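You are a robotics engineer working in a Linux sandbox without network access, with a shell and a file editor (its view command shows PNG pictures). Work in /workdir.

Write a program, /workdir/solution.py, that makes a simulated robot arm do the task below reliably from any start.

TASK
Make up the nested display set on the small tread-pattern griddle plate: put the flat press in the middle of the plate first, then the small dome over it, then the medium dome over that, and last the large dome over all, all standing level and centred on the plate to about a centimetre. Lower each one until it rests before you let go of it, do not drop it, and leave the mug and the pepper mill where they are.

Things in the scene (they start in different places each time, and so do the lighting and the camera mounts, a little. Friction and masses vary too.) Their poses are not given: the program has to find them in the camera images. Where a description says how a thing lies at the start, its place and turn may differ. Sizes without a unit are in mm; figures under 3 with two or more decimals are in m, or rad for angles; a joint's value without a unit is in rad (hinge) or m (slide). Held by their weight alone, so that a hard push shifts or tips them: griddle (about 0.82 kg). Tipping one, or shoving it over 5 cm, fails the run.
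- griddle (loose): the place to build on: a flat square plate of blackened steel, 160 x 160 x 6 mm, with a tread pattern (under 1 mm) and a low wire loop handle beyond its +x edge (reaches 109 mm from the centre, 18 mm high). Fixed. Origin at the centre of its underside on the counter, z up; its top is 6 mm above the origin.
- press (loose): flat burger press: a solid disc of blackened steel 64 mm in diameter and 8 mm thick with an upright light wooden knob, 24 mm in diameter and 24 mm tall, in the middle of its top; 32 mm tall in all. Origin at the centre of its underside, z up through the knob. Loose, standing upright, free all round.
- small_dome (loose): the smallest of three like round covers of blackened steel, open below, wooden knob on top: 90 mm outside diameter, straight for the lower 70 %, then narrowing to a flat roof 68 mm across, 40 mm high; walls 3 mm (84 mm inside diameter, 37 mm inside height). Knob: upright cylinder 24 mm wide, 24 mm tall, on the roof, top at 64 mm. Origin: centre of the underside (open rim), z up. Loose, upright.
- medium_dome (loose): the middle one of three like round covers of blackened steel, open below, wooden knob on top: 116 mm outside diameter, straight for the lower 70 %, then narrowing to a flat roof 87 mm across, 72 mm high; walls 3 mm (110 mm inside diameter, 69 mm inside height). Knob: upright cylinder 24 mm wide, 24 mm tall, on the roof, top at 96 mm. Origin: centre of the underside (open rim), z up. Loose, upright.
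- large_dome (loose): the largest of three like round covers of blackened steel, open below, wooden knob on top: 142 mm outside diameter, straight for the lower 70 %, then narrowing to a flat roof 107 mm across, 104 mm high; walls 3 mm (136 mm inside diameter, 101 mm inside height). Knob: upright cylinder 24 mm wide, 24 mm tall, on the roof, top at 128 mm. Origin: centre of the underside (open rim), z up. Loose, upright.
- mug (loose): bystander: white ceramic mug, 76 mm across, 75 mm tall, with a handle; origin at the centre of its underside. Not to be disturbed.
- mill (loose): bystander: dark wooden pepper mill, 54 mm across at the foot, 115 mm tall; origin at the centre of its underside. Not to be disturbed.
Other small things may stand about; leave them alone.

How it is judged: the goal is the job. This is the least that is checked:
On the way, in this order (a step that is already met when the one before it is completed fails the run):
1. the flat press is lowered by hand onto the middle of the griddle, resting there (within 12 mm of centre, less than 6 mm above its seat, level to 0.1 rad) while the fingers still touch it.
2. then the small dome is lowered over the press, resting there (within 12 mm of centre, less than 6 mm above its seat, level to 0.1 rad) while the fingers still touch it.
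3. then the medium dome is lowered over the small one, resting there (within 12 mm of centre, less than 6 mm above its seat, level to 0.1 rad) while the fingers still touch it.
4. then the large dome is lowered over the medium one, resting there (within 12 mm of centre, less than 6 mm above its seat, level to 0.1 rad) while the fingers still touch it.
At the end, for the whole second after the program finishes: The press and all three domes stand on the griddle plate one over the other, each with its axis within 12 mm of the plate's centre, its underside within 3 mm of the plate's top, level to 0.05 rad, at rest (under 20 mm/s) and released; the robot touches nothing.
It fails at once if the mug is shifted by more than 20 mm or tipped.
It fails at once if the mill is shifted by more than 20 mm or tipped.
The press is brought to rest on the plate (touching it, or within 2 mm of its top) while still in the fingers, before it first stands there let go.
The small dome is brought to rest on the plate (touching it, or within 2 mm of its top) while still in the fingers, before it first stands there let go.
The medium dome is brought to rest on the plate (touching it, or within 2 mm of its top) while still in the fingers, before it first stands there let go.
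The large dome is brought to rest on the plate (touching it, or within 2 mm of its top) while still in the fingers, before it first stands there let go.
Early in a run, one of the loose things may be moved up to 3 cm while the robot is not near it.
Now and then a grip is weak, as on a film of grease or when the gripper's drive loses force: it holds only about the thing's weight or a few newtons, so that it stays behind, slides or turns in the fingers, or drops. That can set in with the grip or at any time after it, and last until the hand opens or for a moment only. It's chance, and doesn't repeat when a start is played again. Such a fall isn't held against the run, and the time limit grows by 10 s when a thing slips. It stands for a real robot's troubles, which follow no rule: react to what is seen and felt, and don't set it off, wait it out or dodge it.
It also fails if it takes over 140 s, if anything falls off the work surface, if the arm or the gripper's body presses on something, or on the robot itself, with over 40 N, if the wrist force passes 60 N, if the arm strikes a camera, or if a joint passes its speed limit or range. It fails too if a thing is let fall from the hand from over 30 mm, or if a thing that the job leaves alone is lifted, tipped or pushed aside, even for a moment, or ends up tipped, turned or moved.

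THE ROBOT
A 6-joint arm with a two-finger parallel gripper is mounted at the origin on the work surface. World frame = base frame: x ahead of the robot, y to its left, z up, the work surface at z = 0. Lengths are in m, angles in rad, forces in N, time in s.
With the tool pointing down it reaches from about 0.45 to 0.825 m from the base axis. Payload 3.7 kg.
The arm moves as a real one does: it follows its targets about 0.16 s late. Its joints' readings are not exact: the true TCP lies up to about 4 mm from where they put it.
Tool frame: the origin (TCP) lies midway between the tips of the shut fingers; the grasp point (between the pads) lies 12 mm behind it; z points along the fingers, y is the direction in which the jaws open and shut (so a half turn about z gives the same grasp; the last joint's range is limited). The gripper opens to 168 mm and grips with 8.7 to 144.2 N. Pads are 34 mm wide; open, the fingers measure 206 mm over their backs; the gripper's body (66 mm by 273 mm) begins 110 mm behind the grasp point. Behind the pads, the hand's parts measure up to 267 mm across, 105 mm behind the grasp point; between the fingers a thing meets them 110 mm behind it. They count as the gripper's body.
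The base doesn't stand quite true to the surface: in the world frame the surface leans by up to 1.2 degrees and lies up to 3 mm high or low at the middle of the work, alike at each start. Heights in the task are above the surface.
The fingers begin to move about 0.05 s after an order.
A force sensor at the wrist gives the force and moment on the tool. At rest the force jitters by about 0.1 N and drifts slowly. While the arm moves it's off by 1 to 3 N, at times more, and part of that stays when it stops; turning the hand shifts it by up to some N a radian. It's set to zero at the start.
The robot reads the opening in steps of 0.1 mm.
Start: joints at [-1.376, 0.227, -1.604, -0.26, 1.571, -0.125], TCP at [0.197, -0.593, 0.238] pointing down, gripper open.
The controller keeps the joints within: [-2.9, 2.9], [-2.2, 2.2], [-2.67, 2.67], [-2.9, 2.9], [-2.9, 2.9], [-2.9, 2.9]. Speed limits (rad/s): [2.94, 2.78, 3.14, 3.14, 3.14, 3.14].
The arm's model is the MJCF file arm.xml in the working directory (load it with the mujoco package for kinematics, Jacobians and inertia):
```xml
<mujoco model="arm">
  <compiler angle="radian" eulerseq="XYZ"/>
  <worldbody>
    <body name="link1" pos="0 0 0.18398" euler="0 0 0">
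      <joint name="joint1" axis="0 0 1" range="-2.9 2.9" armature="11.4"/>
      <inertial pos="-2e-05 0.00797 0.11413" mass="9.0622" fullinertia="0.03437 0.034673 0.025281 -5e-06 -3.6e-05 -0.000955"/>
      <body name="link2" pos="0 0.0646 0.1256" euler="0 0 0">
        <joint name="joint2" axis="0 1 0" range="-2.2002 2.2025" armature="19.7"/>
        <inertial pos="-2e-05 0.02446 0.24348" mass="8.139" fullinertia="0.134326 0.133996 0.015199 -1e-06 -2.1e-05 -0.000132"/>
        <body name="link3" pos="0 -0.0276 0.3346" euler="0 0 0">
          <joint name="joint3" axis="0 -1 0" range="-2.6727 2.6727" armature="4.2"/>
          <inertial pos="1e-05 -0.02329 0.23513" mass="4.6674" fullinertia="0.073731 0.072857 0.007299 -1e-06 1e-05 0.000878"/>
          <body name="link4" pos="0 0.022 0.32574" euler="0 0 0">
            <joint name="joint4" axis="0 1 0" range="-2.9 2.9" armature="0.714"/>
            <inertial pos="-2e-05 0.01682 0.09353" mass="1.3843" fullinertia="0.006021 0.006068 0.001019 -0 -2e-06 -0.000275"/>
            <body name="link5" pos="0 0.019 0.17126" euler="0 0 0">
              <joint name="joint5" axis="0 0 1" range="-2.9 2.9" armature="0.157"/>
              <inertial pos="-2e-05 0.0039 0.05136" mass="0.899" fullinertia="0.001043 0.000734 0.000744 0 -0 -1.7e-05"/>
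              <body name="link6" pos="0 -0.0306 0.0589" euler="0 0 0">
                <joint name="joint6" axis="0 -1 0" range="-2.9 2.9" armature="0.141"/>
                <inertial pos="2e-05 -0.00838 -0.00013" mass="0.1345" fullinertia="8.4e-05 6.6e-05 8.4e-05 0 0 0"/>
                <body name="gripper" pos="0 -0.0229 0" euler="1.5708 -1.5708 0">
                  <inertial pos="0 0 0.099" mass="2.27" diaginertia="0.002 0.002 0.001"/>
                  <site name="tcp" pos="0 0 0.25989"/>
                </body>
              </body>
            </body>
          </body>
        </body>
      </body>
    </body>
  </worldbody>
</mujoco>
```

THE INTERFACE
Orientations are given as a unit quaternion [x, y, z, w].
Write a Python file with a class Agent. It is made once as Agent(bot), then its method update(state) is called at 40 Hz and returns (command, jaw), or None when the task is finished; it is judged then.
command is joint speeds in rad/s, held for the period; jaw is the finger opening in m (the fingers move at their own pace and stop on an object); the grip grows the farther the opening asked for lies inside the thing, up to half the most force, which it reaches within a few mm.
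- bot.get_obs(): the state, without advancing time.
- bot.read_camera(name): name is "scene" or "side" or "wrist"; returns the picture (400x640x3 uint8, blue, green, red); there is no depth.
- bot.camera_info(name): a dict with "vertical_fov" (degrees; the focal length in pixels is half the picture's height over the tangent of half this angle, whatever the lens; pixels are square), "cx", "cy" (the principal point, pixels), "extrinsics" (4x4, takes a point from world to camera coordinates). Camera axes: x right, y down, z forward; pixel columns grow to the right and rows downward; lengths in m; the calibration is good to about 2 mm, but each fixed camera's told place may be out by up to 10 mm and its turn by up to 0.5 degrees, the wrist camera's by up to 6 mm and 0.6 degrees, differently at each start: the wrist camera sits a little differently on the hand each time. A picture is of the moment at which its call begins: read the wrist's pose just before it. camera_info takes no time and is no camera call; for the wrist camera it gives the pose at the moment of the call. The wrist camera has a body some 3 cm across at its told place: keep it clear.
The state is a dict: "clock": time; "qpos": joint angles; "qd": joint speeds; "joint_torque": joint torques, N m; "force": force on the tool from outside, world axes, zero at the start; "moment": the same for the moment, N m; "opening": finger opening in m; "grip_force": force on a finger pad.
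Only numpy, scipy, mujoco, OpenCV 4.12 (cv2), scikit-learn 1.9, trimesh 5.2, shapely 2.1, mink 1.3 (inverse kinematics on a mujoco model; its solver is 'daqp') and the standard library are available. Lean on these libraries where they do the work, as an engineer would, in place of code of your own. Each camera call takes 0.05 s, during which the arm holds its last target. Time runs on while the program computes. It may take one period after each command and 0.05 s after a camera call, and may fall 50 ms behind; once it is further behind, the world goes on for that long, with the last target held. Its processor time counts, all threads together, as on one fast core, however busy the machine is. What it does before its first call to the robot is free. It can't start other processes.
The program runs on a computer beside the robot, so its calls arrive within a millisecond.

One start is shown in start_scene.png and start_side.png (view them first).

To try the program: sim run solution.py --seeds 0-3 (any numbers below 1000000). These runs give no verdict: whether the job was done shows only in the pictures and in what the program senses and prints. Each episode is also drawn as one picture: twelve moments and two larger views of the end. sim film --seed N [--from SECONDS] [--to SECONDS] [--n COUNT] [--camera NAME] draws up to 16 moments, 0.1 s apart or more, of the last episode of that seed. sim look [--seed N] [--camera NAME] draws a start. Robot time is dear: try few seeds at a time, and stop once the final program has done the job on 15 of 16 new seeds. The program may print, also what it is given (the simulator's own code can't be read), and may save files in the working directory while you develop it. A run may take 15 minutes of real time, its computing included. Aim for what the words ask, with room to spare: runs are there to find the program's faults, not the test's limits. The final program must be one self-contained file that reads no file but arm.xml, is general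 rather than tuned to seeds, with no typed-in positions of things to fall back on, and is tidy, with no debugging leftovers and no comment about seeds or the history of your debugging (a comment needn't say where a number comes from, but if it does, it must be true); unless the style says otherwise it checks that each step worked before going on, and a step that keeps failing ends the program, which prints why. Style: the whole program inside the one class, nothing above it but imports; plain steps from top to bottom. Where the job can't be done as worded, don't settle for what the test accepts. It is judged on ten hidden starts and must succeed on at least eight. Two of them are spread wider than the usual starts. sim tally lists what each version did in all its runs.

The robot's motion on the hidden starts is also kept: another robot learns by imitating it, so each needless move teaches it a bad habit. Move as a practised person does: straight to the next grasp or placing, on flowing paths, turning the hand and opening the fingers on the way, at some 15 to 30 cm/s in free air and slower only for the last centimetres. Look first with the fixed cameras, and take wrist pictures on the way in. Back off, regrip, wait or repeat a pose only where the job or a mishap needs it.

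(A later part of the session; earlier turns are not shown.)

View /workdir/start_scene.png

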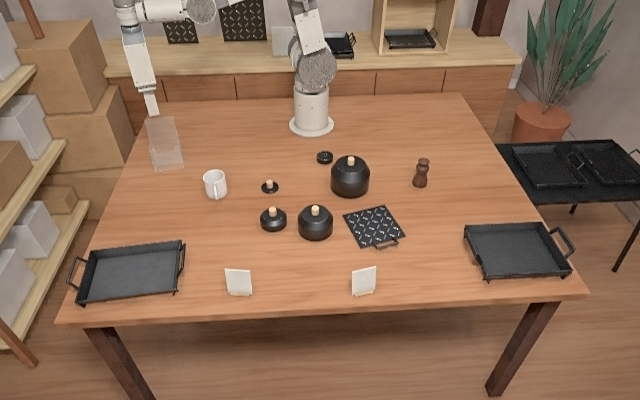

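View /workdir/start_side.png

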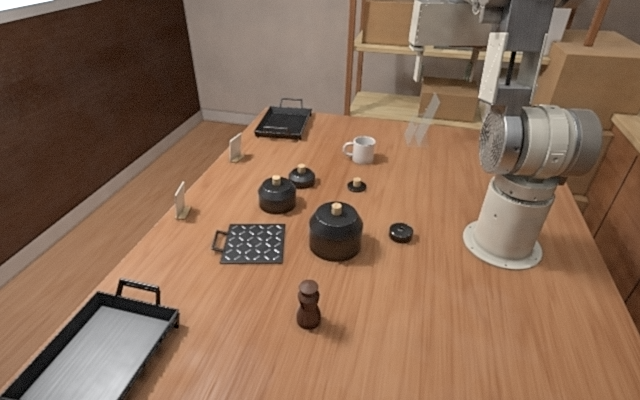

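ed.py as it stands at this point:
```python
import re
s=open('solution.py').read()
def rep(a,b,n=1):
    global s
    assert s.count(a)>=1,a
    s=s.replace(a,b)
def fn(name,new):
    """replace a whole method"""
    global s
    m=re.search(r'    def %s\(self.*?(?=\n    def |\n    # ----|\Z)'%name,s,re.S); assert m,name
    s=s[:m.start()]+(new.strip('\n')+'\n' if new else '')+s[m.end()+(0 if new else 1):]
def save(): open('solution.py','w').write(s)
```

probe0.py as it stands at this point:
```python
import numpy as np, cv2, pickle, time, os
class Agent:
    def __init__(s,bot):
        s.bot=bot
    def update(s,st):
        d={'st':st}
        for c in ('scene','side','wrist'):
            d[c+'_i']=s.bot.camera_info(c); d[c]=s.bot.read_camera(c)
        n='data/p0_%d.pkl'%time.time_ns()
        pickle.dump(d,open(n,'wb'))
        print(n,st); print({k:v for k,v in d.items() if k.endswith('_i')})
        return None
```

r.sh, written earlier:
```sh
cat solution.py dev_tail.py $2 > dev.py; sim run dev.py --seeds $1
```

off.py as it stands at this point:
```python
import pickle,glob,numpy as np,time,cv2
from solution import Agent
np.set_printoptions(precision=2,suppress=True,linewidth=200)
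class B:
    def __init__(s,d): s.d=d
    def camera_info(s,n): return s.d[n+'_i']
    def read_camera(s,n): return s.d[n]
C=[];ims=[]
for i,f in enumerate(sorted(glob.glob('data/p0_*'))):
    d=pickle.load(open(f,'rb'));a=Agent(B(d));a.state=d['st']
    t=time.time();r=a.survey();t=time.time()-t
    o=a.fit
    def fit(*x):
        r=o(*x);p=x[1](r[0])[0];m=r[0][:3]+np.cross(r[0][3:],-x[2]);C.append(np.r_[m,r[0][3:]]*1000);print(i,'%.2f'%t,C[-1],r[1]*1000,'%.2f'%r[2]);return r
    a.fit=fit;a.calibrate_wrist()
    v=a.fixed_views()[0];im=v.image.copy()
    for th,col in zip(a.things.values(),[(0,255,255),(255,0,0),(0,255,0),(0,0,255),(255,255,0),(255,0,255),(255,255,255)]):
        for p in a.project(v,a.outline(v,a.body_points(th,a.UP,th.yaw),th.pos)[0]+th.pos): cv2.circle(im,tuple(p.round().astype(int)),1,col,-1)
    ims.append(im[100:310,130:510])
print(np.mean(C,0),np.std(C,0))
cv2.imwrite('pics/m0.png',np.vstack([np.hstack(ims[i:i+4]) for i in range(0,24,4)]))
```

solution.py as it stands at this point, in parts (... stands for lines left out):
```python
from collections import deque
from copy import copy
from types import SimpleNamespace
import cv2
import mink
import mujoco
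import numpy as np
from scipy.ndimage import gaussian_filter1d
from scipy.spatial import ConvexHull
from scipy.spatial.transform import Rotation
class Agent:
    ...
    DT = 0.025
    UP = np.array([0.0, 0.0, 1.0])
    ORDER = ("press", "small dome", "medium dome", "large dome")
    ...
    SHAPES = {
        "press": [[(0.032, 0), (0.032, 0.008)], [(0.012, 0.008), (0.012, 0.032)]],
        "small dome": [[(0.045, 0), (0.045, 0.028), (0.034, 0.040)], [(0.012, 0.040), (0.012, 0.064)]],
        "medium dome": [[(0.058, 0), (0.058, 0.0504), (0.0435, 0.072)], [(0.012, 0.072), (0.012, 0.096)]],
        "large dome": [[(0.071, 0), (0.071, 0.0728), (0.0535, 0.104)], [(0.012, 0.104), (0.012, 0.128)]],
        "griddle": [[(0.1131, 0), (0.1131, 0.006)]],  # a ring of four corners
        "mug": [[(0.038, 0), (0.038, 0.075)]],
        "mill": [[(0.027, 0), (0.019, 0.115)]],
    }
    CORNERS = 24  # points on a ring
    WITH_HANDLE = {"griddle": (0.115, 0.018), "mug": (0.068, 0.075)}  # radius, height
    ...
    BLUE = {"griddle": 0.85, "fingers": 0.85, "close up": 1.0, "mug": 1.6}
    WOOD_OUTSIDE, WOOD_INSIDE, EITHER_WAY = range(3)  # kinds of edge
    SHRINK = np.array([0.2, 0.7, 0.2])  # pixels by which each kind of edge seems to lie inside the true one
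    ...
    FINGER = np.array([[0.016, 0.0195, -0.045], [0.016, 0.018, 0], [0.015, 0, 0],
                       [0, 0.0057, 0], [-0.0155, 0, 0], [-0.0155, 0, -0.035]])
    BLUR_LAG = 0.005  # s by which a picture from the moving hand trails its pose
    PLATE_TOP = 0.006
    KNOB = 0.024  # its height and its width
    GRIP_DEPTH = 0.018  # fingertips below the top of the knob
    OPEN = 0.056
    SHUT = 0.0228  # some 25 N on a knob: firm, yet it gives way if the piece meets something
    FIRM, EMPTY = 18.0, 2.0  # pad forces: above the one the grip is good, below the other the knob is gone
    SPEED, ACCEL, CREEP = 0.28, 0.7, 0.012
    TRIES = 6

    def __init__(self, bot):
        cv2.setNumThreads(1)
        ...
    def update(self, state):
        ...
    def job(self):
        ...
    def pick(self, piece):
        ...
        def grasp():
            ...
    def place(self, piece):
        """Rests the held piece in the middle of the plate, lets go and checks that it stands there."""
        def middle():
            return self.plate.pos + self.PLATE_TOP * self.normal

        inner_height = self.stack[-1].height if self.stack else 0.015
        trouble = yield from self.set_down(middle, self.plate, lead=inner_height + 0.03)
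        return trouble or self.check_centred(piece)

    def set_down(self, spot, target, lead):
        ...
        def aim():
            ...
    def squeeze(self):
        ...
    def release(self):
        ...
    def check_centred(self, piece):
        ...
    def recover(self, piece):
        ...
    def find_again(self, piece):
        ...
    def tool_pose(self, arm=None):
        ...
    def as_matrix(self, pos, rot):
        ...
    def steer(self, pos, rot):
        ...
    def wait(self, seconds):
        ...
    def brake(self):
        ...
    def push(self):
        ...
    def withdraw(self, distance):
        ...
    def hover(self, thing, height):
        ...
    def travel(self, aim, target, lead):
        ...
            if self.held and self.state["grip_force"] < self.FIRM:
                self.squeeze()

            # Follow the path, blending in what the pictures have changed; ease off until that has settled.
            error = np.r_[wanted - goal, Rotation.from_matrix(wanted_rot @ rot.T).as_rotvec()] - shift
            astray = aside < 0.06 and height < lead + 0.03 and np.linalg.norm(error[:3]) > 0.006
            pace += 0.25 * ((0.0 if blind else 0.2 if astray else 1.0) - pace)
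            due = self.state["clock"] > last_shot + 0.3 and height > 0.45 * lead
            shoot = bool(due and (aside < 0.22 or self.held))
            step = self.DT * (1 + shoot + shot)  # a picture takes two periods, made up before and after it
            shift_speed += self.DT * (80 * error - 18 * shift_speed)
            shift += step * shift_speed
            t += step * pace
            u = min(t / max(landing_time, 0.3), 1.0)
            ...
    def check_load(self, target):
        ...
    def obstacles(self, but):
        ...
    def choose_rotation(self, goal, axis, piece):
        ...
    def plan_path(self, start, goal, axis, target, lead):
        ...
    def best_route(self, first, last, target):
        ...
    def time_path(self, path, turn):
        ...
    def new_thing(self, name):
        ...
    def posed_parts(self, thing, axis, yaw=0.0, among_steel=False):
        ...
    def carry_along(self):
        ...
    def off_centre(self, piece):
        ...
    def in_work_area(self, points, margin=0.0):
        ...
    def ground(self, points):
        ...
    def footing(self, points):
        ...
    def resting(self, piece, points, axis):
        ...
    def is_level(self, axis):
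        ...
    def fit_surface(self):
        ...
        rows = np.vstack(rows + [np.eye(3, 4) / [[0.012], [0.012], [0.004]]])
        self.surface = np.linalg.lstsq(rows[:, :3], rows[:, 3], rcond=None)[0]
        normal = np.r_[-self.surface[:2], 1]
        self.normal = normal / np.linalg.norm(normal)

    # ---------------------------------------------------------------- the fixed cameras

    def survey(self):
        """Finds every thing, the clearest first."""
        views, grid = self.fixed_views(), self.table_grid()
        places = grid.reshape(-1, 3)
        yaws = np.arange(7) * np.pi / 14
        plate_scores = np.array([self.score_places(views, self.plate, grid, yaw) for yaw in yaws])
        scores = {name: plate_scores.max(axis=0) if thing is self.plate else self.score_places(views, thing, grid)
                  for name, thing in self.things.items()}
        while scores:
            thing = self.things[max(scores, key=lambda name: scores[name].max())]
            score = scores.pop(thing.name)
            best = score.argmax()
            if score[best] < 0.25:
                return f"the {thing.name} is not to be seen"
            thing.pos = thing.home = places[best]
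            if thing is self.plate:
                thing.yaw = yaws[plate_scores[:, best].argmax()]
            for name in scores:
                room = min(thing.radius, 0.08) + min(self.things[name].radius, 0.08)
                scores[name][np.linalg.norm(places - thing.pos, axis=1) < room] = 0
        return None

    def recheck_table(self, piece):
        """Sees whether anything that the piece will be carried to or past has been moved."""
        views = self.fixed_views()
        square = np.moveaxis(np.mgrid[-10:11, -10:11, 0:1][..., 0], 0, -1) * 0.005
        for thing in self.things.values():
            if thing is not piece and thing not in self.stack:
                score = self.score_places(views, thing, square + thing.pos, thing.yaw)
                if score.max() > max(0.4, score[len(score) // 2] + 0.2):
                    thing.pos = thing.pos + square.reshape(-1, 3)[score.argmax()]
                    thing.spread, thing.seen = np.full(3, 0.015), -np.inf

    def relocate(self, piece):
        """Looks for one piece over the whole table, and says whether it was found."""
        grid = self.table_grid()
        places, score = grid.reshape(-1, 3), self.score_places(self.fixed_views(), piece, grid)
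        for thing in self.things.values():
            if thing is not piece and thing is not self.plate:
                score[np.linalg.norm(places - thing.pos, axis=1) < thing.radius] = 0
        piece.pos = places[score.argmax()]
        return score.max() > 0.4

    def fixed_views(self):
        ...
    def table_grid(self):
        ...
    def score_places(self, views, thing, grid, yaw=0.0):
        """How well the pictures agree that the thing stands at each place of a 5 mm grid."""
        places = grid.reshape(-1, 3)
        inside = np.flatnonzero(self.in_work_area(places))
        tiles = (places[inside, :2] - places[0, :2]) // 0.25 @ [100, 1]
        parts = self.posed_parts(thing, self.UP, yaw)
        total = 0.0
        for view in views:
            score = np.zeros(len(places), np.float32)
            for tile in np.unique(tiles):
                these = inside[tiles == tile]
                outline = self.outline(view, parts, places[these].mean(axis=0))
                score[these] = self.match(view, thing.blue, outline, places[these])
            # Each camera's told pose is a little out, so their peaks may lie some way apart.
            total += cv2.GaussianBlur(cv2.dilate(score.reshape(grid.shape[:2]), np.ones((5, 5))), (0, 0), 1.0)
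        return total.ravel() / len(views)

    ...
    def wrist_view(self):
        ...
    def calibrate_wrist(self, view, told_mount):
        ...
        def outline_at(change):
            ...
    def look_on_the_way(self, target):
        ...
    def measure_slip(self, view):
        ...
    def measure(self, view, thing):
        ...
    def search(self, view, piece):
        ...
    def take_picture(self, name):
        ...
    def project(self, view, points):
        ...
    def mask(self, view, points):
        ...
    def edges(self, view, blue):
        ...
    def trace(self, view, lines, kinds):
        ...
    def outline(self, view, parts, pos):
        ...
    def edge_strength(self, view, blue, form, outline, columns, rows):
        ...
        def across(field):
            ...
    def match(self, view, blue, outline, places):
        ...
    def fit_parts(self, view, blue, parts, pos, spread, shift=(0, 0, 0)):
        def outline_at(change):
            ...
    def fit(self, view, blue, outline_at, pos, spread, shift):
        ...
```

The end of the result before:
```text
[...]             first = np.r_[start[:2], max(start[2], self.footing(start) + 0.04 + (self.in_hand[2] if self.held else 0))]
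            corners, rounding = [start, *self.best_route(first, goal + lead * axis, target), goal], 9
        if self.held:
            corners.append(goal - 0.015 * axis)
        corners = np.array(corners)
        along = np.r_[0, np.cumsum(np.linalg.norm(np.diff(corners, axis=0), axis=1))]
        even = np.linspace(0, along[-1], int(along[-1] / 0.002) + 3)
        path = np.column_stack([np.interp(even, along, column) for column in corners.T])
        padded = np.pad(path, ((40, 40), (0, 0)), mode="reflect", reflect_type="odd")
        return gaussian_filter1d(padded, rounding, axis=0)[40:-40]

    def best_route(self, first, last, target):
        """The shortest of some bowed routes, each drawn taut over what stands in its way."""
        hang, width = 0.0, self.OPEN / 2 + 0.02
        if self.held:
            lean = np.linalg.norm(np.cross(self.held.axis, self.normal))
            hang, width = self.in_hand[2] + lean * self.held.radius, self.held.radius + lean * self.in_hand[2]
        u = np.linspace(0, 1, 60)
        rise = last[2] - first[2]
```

```bash
cd /workdir; cat > e6.py <<'E'
from ed import *
rep("# some 25 N on a knob: firm, yet it gives way if the piece meets something","# some 25 N on a knob")
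rep('and height > 0.45 * lead','and (height > 0.02 or blind)')
rep('''        return trouble or self.check_centred(piece)
''','''        if trouble or not self.check_centred(piece):
            return trouble
        yield from self.withdraw(0.04)
        return self.check_centred(piece)
''')
rep('''            if thing is not piece and thing is not self.plate:
                score[np.linalg.norm(places - thing.pos, axis=1) < thing.radius] = 0
''','''            if thing is not self.plate:
                score[np.linalg.norm(places - thing.pos, axis=1) < thing.radius + piece.radius] = 0
''')
rep('"""Looks for one piece over the whole table, and','"""Looks for one piece elsewhere on the table, and')
rep('return score.max() > 0.4','return score.max() > 0.35')
save()
E
python e6.py; sed -i "s#data/p0_#data/q0_#; /print(/d" probe0.py; sim run probe0.py --seeds 100-139 | tail -1; cat > sv.py <<'E'
exec(open('fin2.py').read().split('C=[]')[0].replace('p0_*','[pq]0_*'))
ims=[];P=[];rows=[]
for i,d in enumerate(D):
    a=Agent(B(d));a.state=d['st'];r=a.survey();vs=a.fixed_views();g=a.table_grid();pl=g.reshape(-1,3);o=[]
    for n,t in a.things.items():
        s=a.score_places(vs,t,g,t.yaw);b=s[np.linalg.norm(pl-t.pos,axis=1).argmin()]
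        for u in a.things.values(): s[np.linalg.norm(pl-u.pos,axis=1)<min(u.radius,.08)+min(t.radius,.08)]=0
        o+=[b,s.max()];P.append(t.pos)
    o=np.array(o);rows.append(o);m=o[::2]-o[1::2]
    if m.min()<.13 or r: print(i,r,list(a.things)[m.argmin()],o)
    v=vs[0];im=v.image.copy()
    for th,col in zip(a.things.values(),[(0,255,255),(255,0,0),(0,255,0),(0,0,255),(255,255,0),(255,0,255),(255,255,255)]):
        for p in a.project(v,a.outline(v,a.posed_parts(th,a.UP,th.yaw),th.pos).points+th.pos): cv2.circle(im,tuple(p.round().astype(int)),1,col,-1)
    ims.append(cv2.putText(im[110:300,130:510].copy(),str(i),(5,20),0,.6,(255,255,255),2))
rows=np.array(rows);print('min best',rows[:,::2].min(0),'max other',rows[:,1::2].max(0))
P=np.array(P).reshape(-1,7,3);r=np.hypot(P[...,0],P[...,1]);an=np.degrees(np.arctan2(P[...,1],P[...,0]));print(r.min(0),r.max(0),an.min(0),an.max(0))
cv2.imwrite('pics/m0.png',np.vstack([np.hstack(ims[i:i+5]) for i in range(24,64,5)]))
E
python sv.py
```

View /workdir/pics/m0.png

```text
40 run
10 None mill [0.48 0.25 0.54 0.26 0.65 0.2  0.73 0.15 0.72 0.12 0.71 0.35 0.36 0.25]
33 None mill [0.71 0.27 0.6  0.25 0.61 0.26 0.68 0.25 0.57 0.2  0.67 0.31 0.51 0.38]
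35 None press [0.3  0.29 0.62 0.24 0.6  0.17 0.6  0.11 0.47 0.12 0.61 0.26 0.61 0.32]
min best [0.3  0.51 0.5  0.57 0.47 0.55 0.36] max other [0.42 0.3  0.29 0.28 0.27 0.44 0.38]
[0.42 0.42 0.42 0.42 0.43 0.42 0.44] [0.72 0.72 0.72 0.72 0.73 0.76 0.76] [-47.73 -51.03 -49.74 -50.68 -38.87 -42.85 -43.26] [46.81 47.32 48.01 48.48 48.14 43.89 42.98]
```

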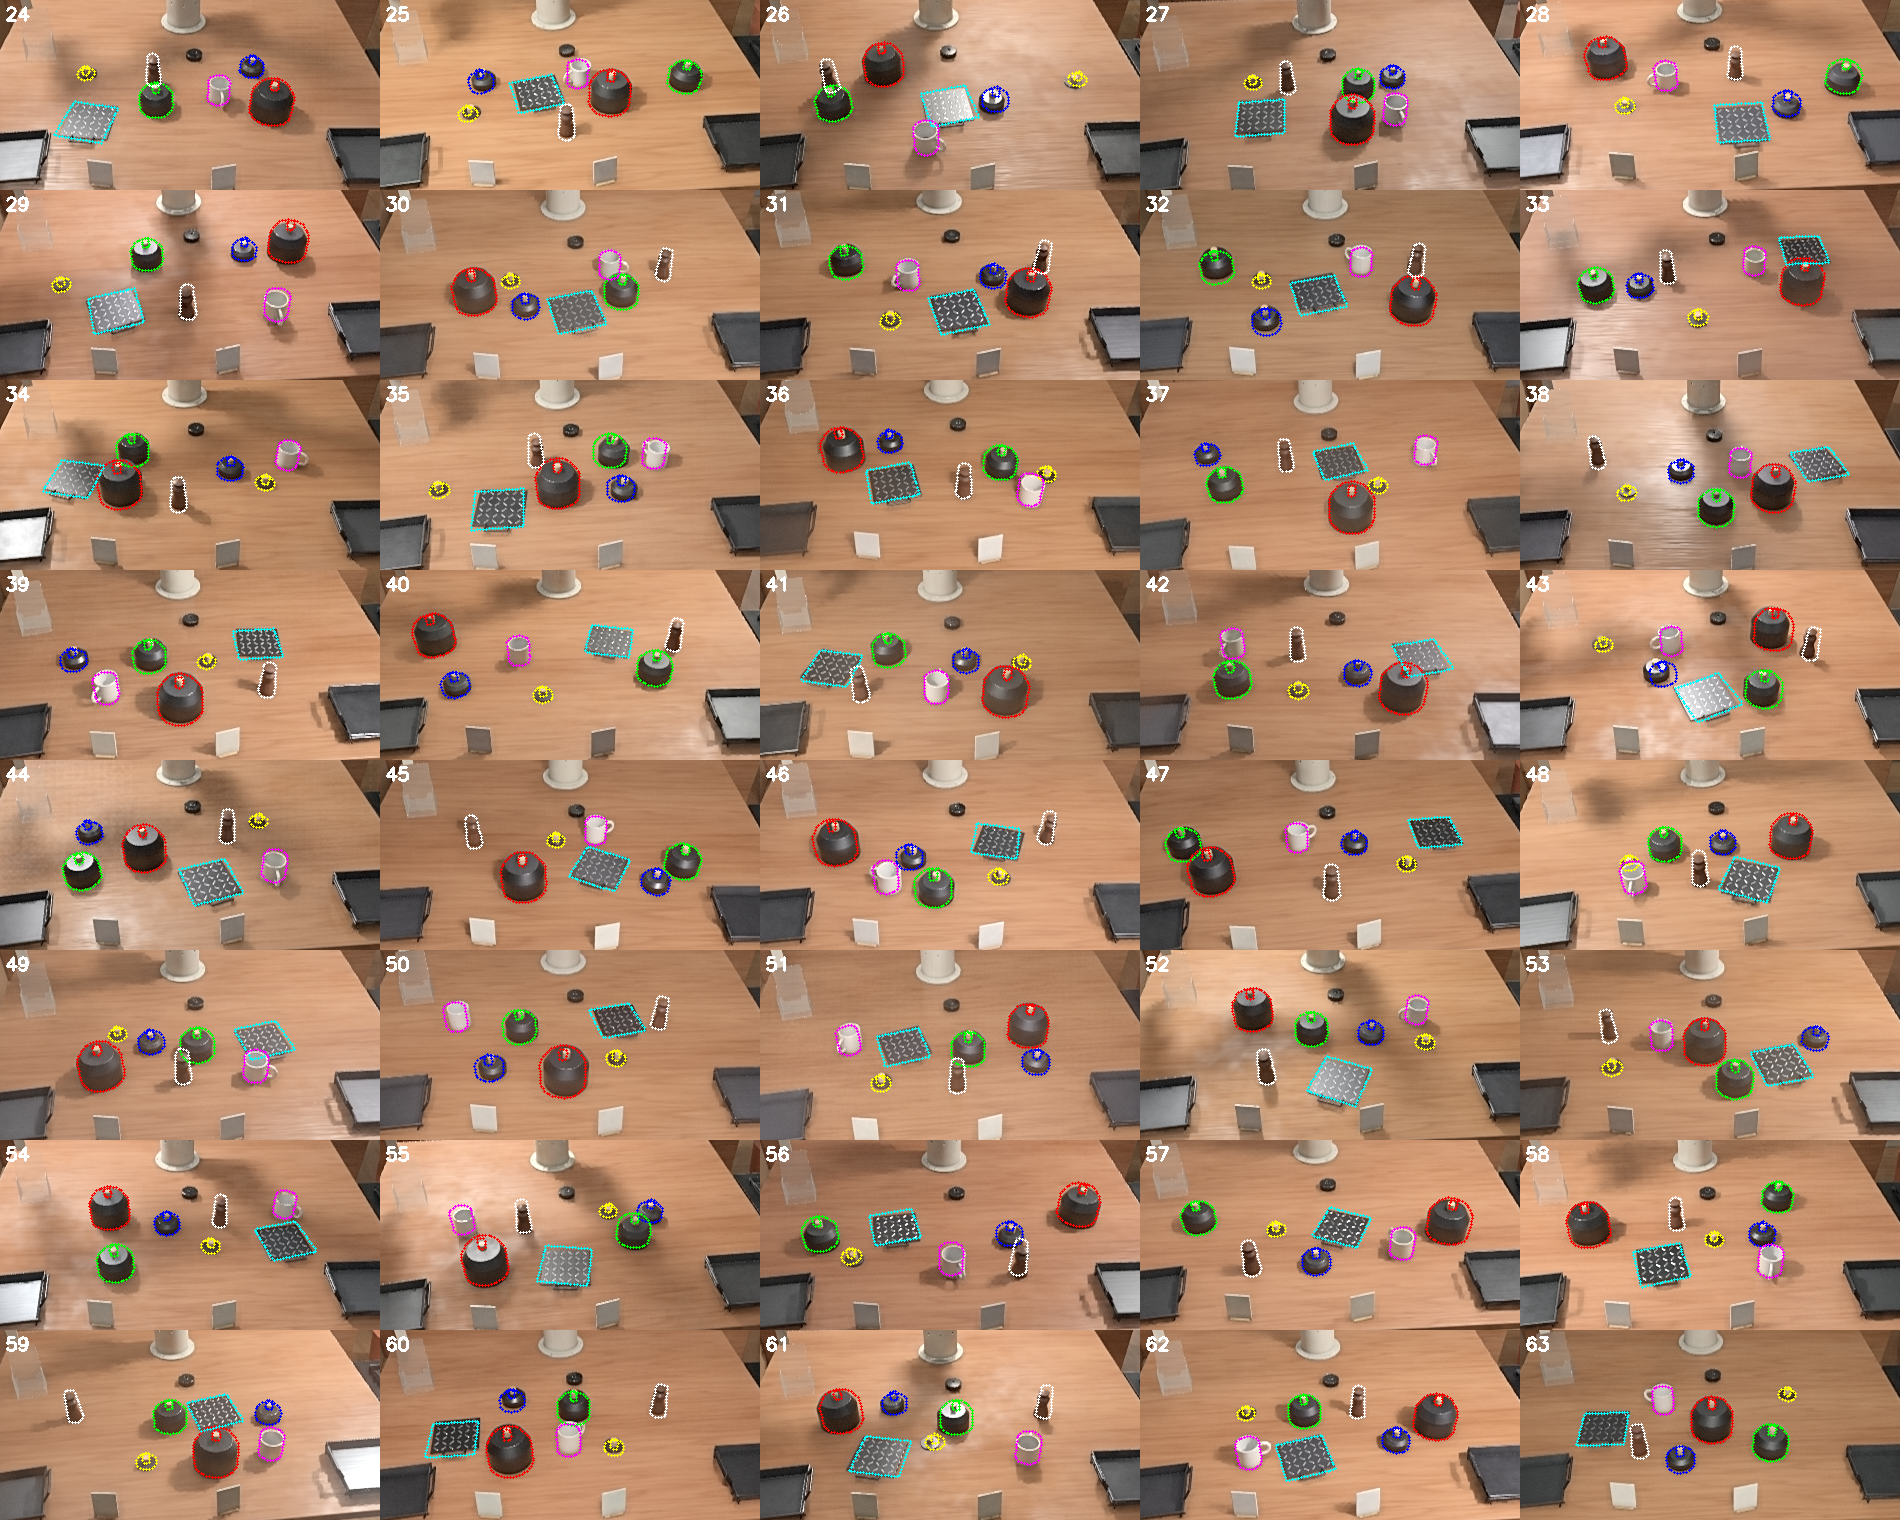

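```bash
cd /workdir; cat > e7.py <<'E'
from ed import *
fn('survey','''
    def survey(self):
        """Finds every thing, the clearest first."""
        views, grid = self.fixed_views(), self.table_grid()
        places = grid.reshape(-1, 3)
        yaws = np.arange(7) * np.pi / 14
        plate_scores = np.array([self.score_places(views, self.plate, grid, yaw) for yaw in yaws])
        scores = {name: plate_scores.max(axis=0) if thing is self.plate else self.score_places(views, thing, grid)
                  for name, thing in self.things.items()}
        while scores:
            thing = self.things[max(scores, key=lambda name: scores[name].mean(axis=0).max())]
            score = scores.pop(thing.name).mean(axis=0)
            best = score.argmax()
            if score[best] < 0.25:
                return f"the {thing.name} is not to be seen"
            thing.pos = thing.home = places[best]
            if thing is self.plate:
                thing.yaw = yaws[plate_scores[:, :, best].mean(axis=1).argmax()]
            # Nothing else stands in its place, and a camera can say nothing of a smaller thing in line with it.
            distances = np.linalg.norm(places - thing.pos, axis=1)
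            in_line = [self.in_line_with(view, thing, places) for view in views]
            for name, others in scores.items():
                radius = self.things[name].radius
                if radius < thing.radius:
                    others[np.array(in_line) & self.in_work_area(places)] = 0.2
                others[:, distances < min(thing.radius, 0.08) + min(radius, 0.08)] = 0
        return None

    def in_line_with(self, view, thing, places):
        """Which of these places fall within the thing's outline in the picture."""
        cover = SimpleNamespace(matrix=view.matrix, clear=view.clear.copy())
        self.mask(cover, self.posed_parts(thing, self.UP, thing.yaw)[0][0] + thing.pos)
        pixels = np.clip(self.project(view, places + 0.02 * self.UP), 0, np.array(view.clear.shape[::-1]) - 1)
        return cover.clear[pixels[:, 1].astype(int), pixels[:, 0].astype(int)] == 0
''')
rep('square + thing.pos, thing.yaw)\n','square + thing.pos, thing.yaw).mean(axis=0)\n')
rep('self.score_places(self.fixed_views(), piece, grid)\n','self.score_places(self.fixed_views(), piece, grid).mean(axis=0)\n')
rep('"""How well the pictures agree that the thing stands at each place of a 5 mm grid."""','"""For each picture, how well it shows the thing standing at each place of a 5 mm grid."""')
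rep('        total = 0.0\n','        scores = []\n')
rep('            total += cv2.GaussianBlur(cv2.dilate(score.reshape(grid.shape[:2]), np.ones((5, 5))), (0, 0), 1.0)\n        return total.ravel() / len(views)','            score = cv2.dilate(score.reshape(grid.shape[:2]), np.ones((5, 5)))\n            scores.append(cv2.GaussianBlur(score, (0, 0), 1.0).ravel())\n        return np.array(scores)')
save()
E
cat > sv2.py <<'E'
exec(open('fin2.py').read().split('C=[]')[0].replace('p0_*','[pq]0_*'))
import sys,time,os
P=[];T=[];M=[]
for i,d in enumerate(D):
    a=Agent(B(d));a.state=d['st'];m=[]
    def tr(f,e,arg):
        if f.f_code.co_name!='survey': return None
        def loc(f,e,arg):
            l=f.f_locals
            if e=='line' and 'best' in l and l['thing'].pos is not None and l['thing'].name not in [x[0] for x in m] and 'distances' in l and l['distances'][l['best']]==0:
                m.append((l['thing'].name,l['score'][l['best']],l['score'][l['distances']>.1].max()))
            return loc
        return loc
    sys.settrace(tr);t=time.time();r=a.survey();T.append(time.time()-t);sys.settrace(None);assert not r
    P.append([t.pos for t in a.things.values()]);M+=[(round(float(b-o),2),round(float(b),2),n,i) for n,b,o in m]
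P=np.array(P)
if os.path.exists('P.npy'): print('max change mm',np.sort(np.linalg.norm(P-np.load('P.npy'),axis=2).ravel())[-8:]*1000)
else: np.save('P.npy',P)
print(np.mean(T),sorted(M)[:8],min(x[1] for x in M))
E
python sv2.py; python e7.py; python sv2.py
```

```text
max change mm [ 5.    5.   10.   11.18 11.18 15.81 15.81 29.15]
0.6402083300054073 [(0.08, 0.3, 'press', 35), (0.08, 0.37, 'mill', 26), (0.12, 0.36, 'mill', 10), (0.14, 0.45, 'mill', 41), (0.14, 0.54, 'press', 26), (0.15, 0.39, 'press', 48), (0.18, 0.44, 'mill', 14), (0.18, 0.48, 'press', 41)] 0.3
Traceback (most recent call last):
  File "/workdir/sv2.py", line 19, in <module>
    print(np.mean(T),sorted(M)[:8],min(x[1] for x in M))
                                   ~~~^^^^^^^^^^^^^^^^^
ValueError: min() iterable argument is empty
```

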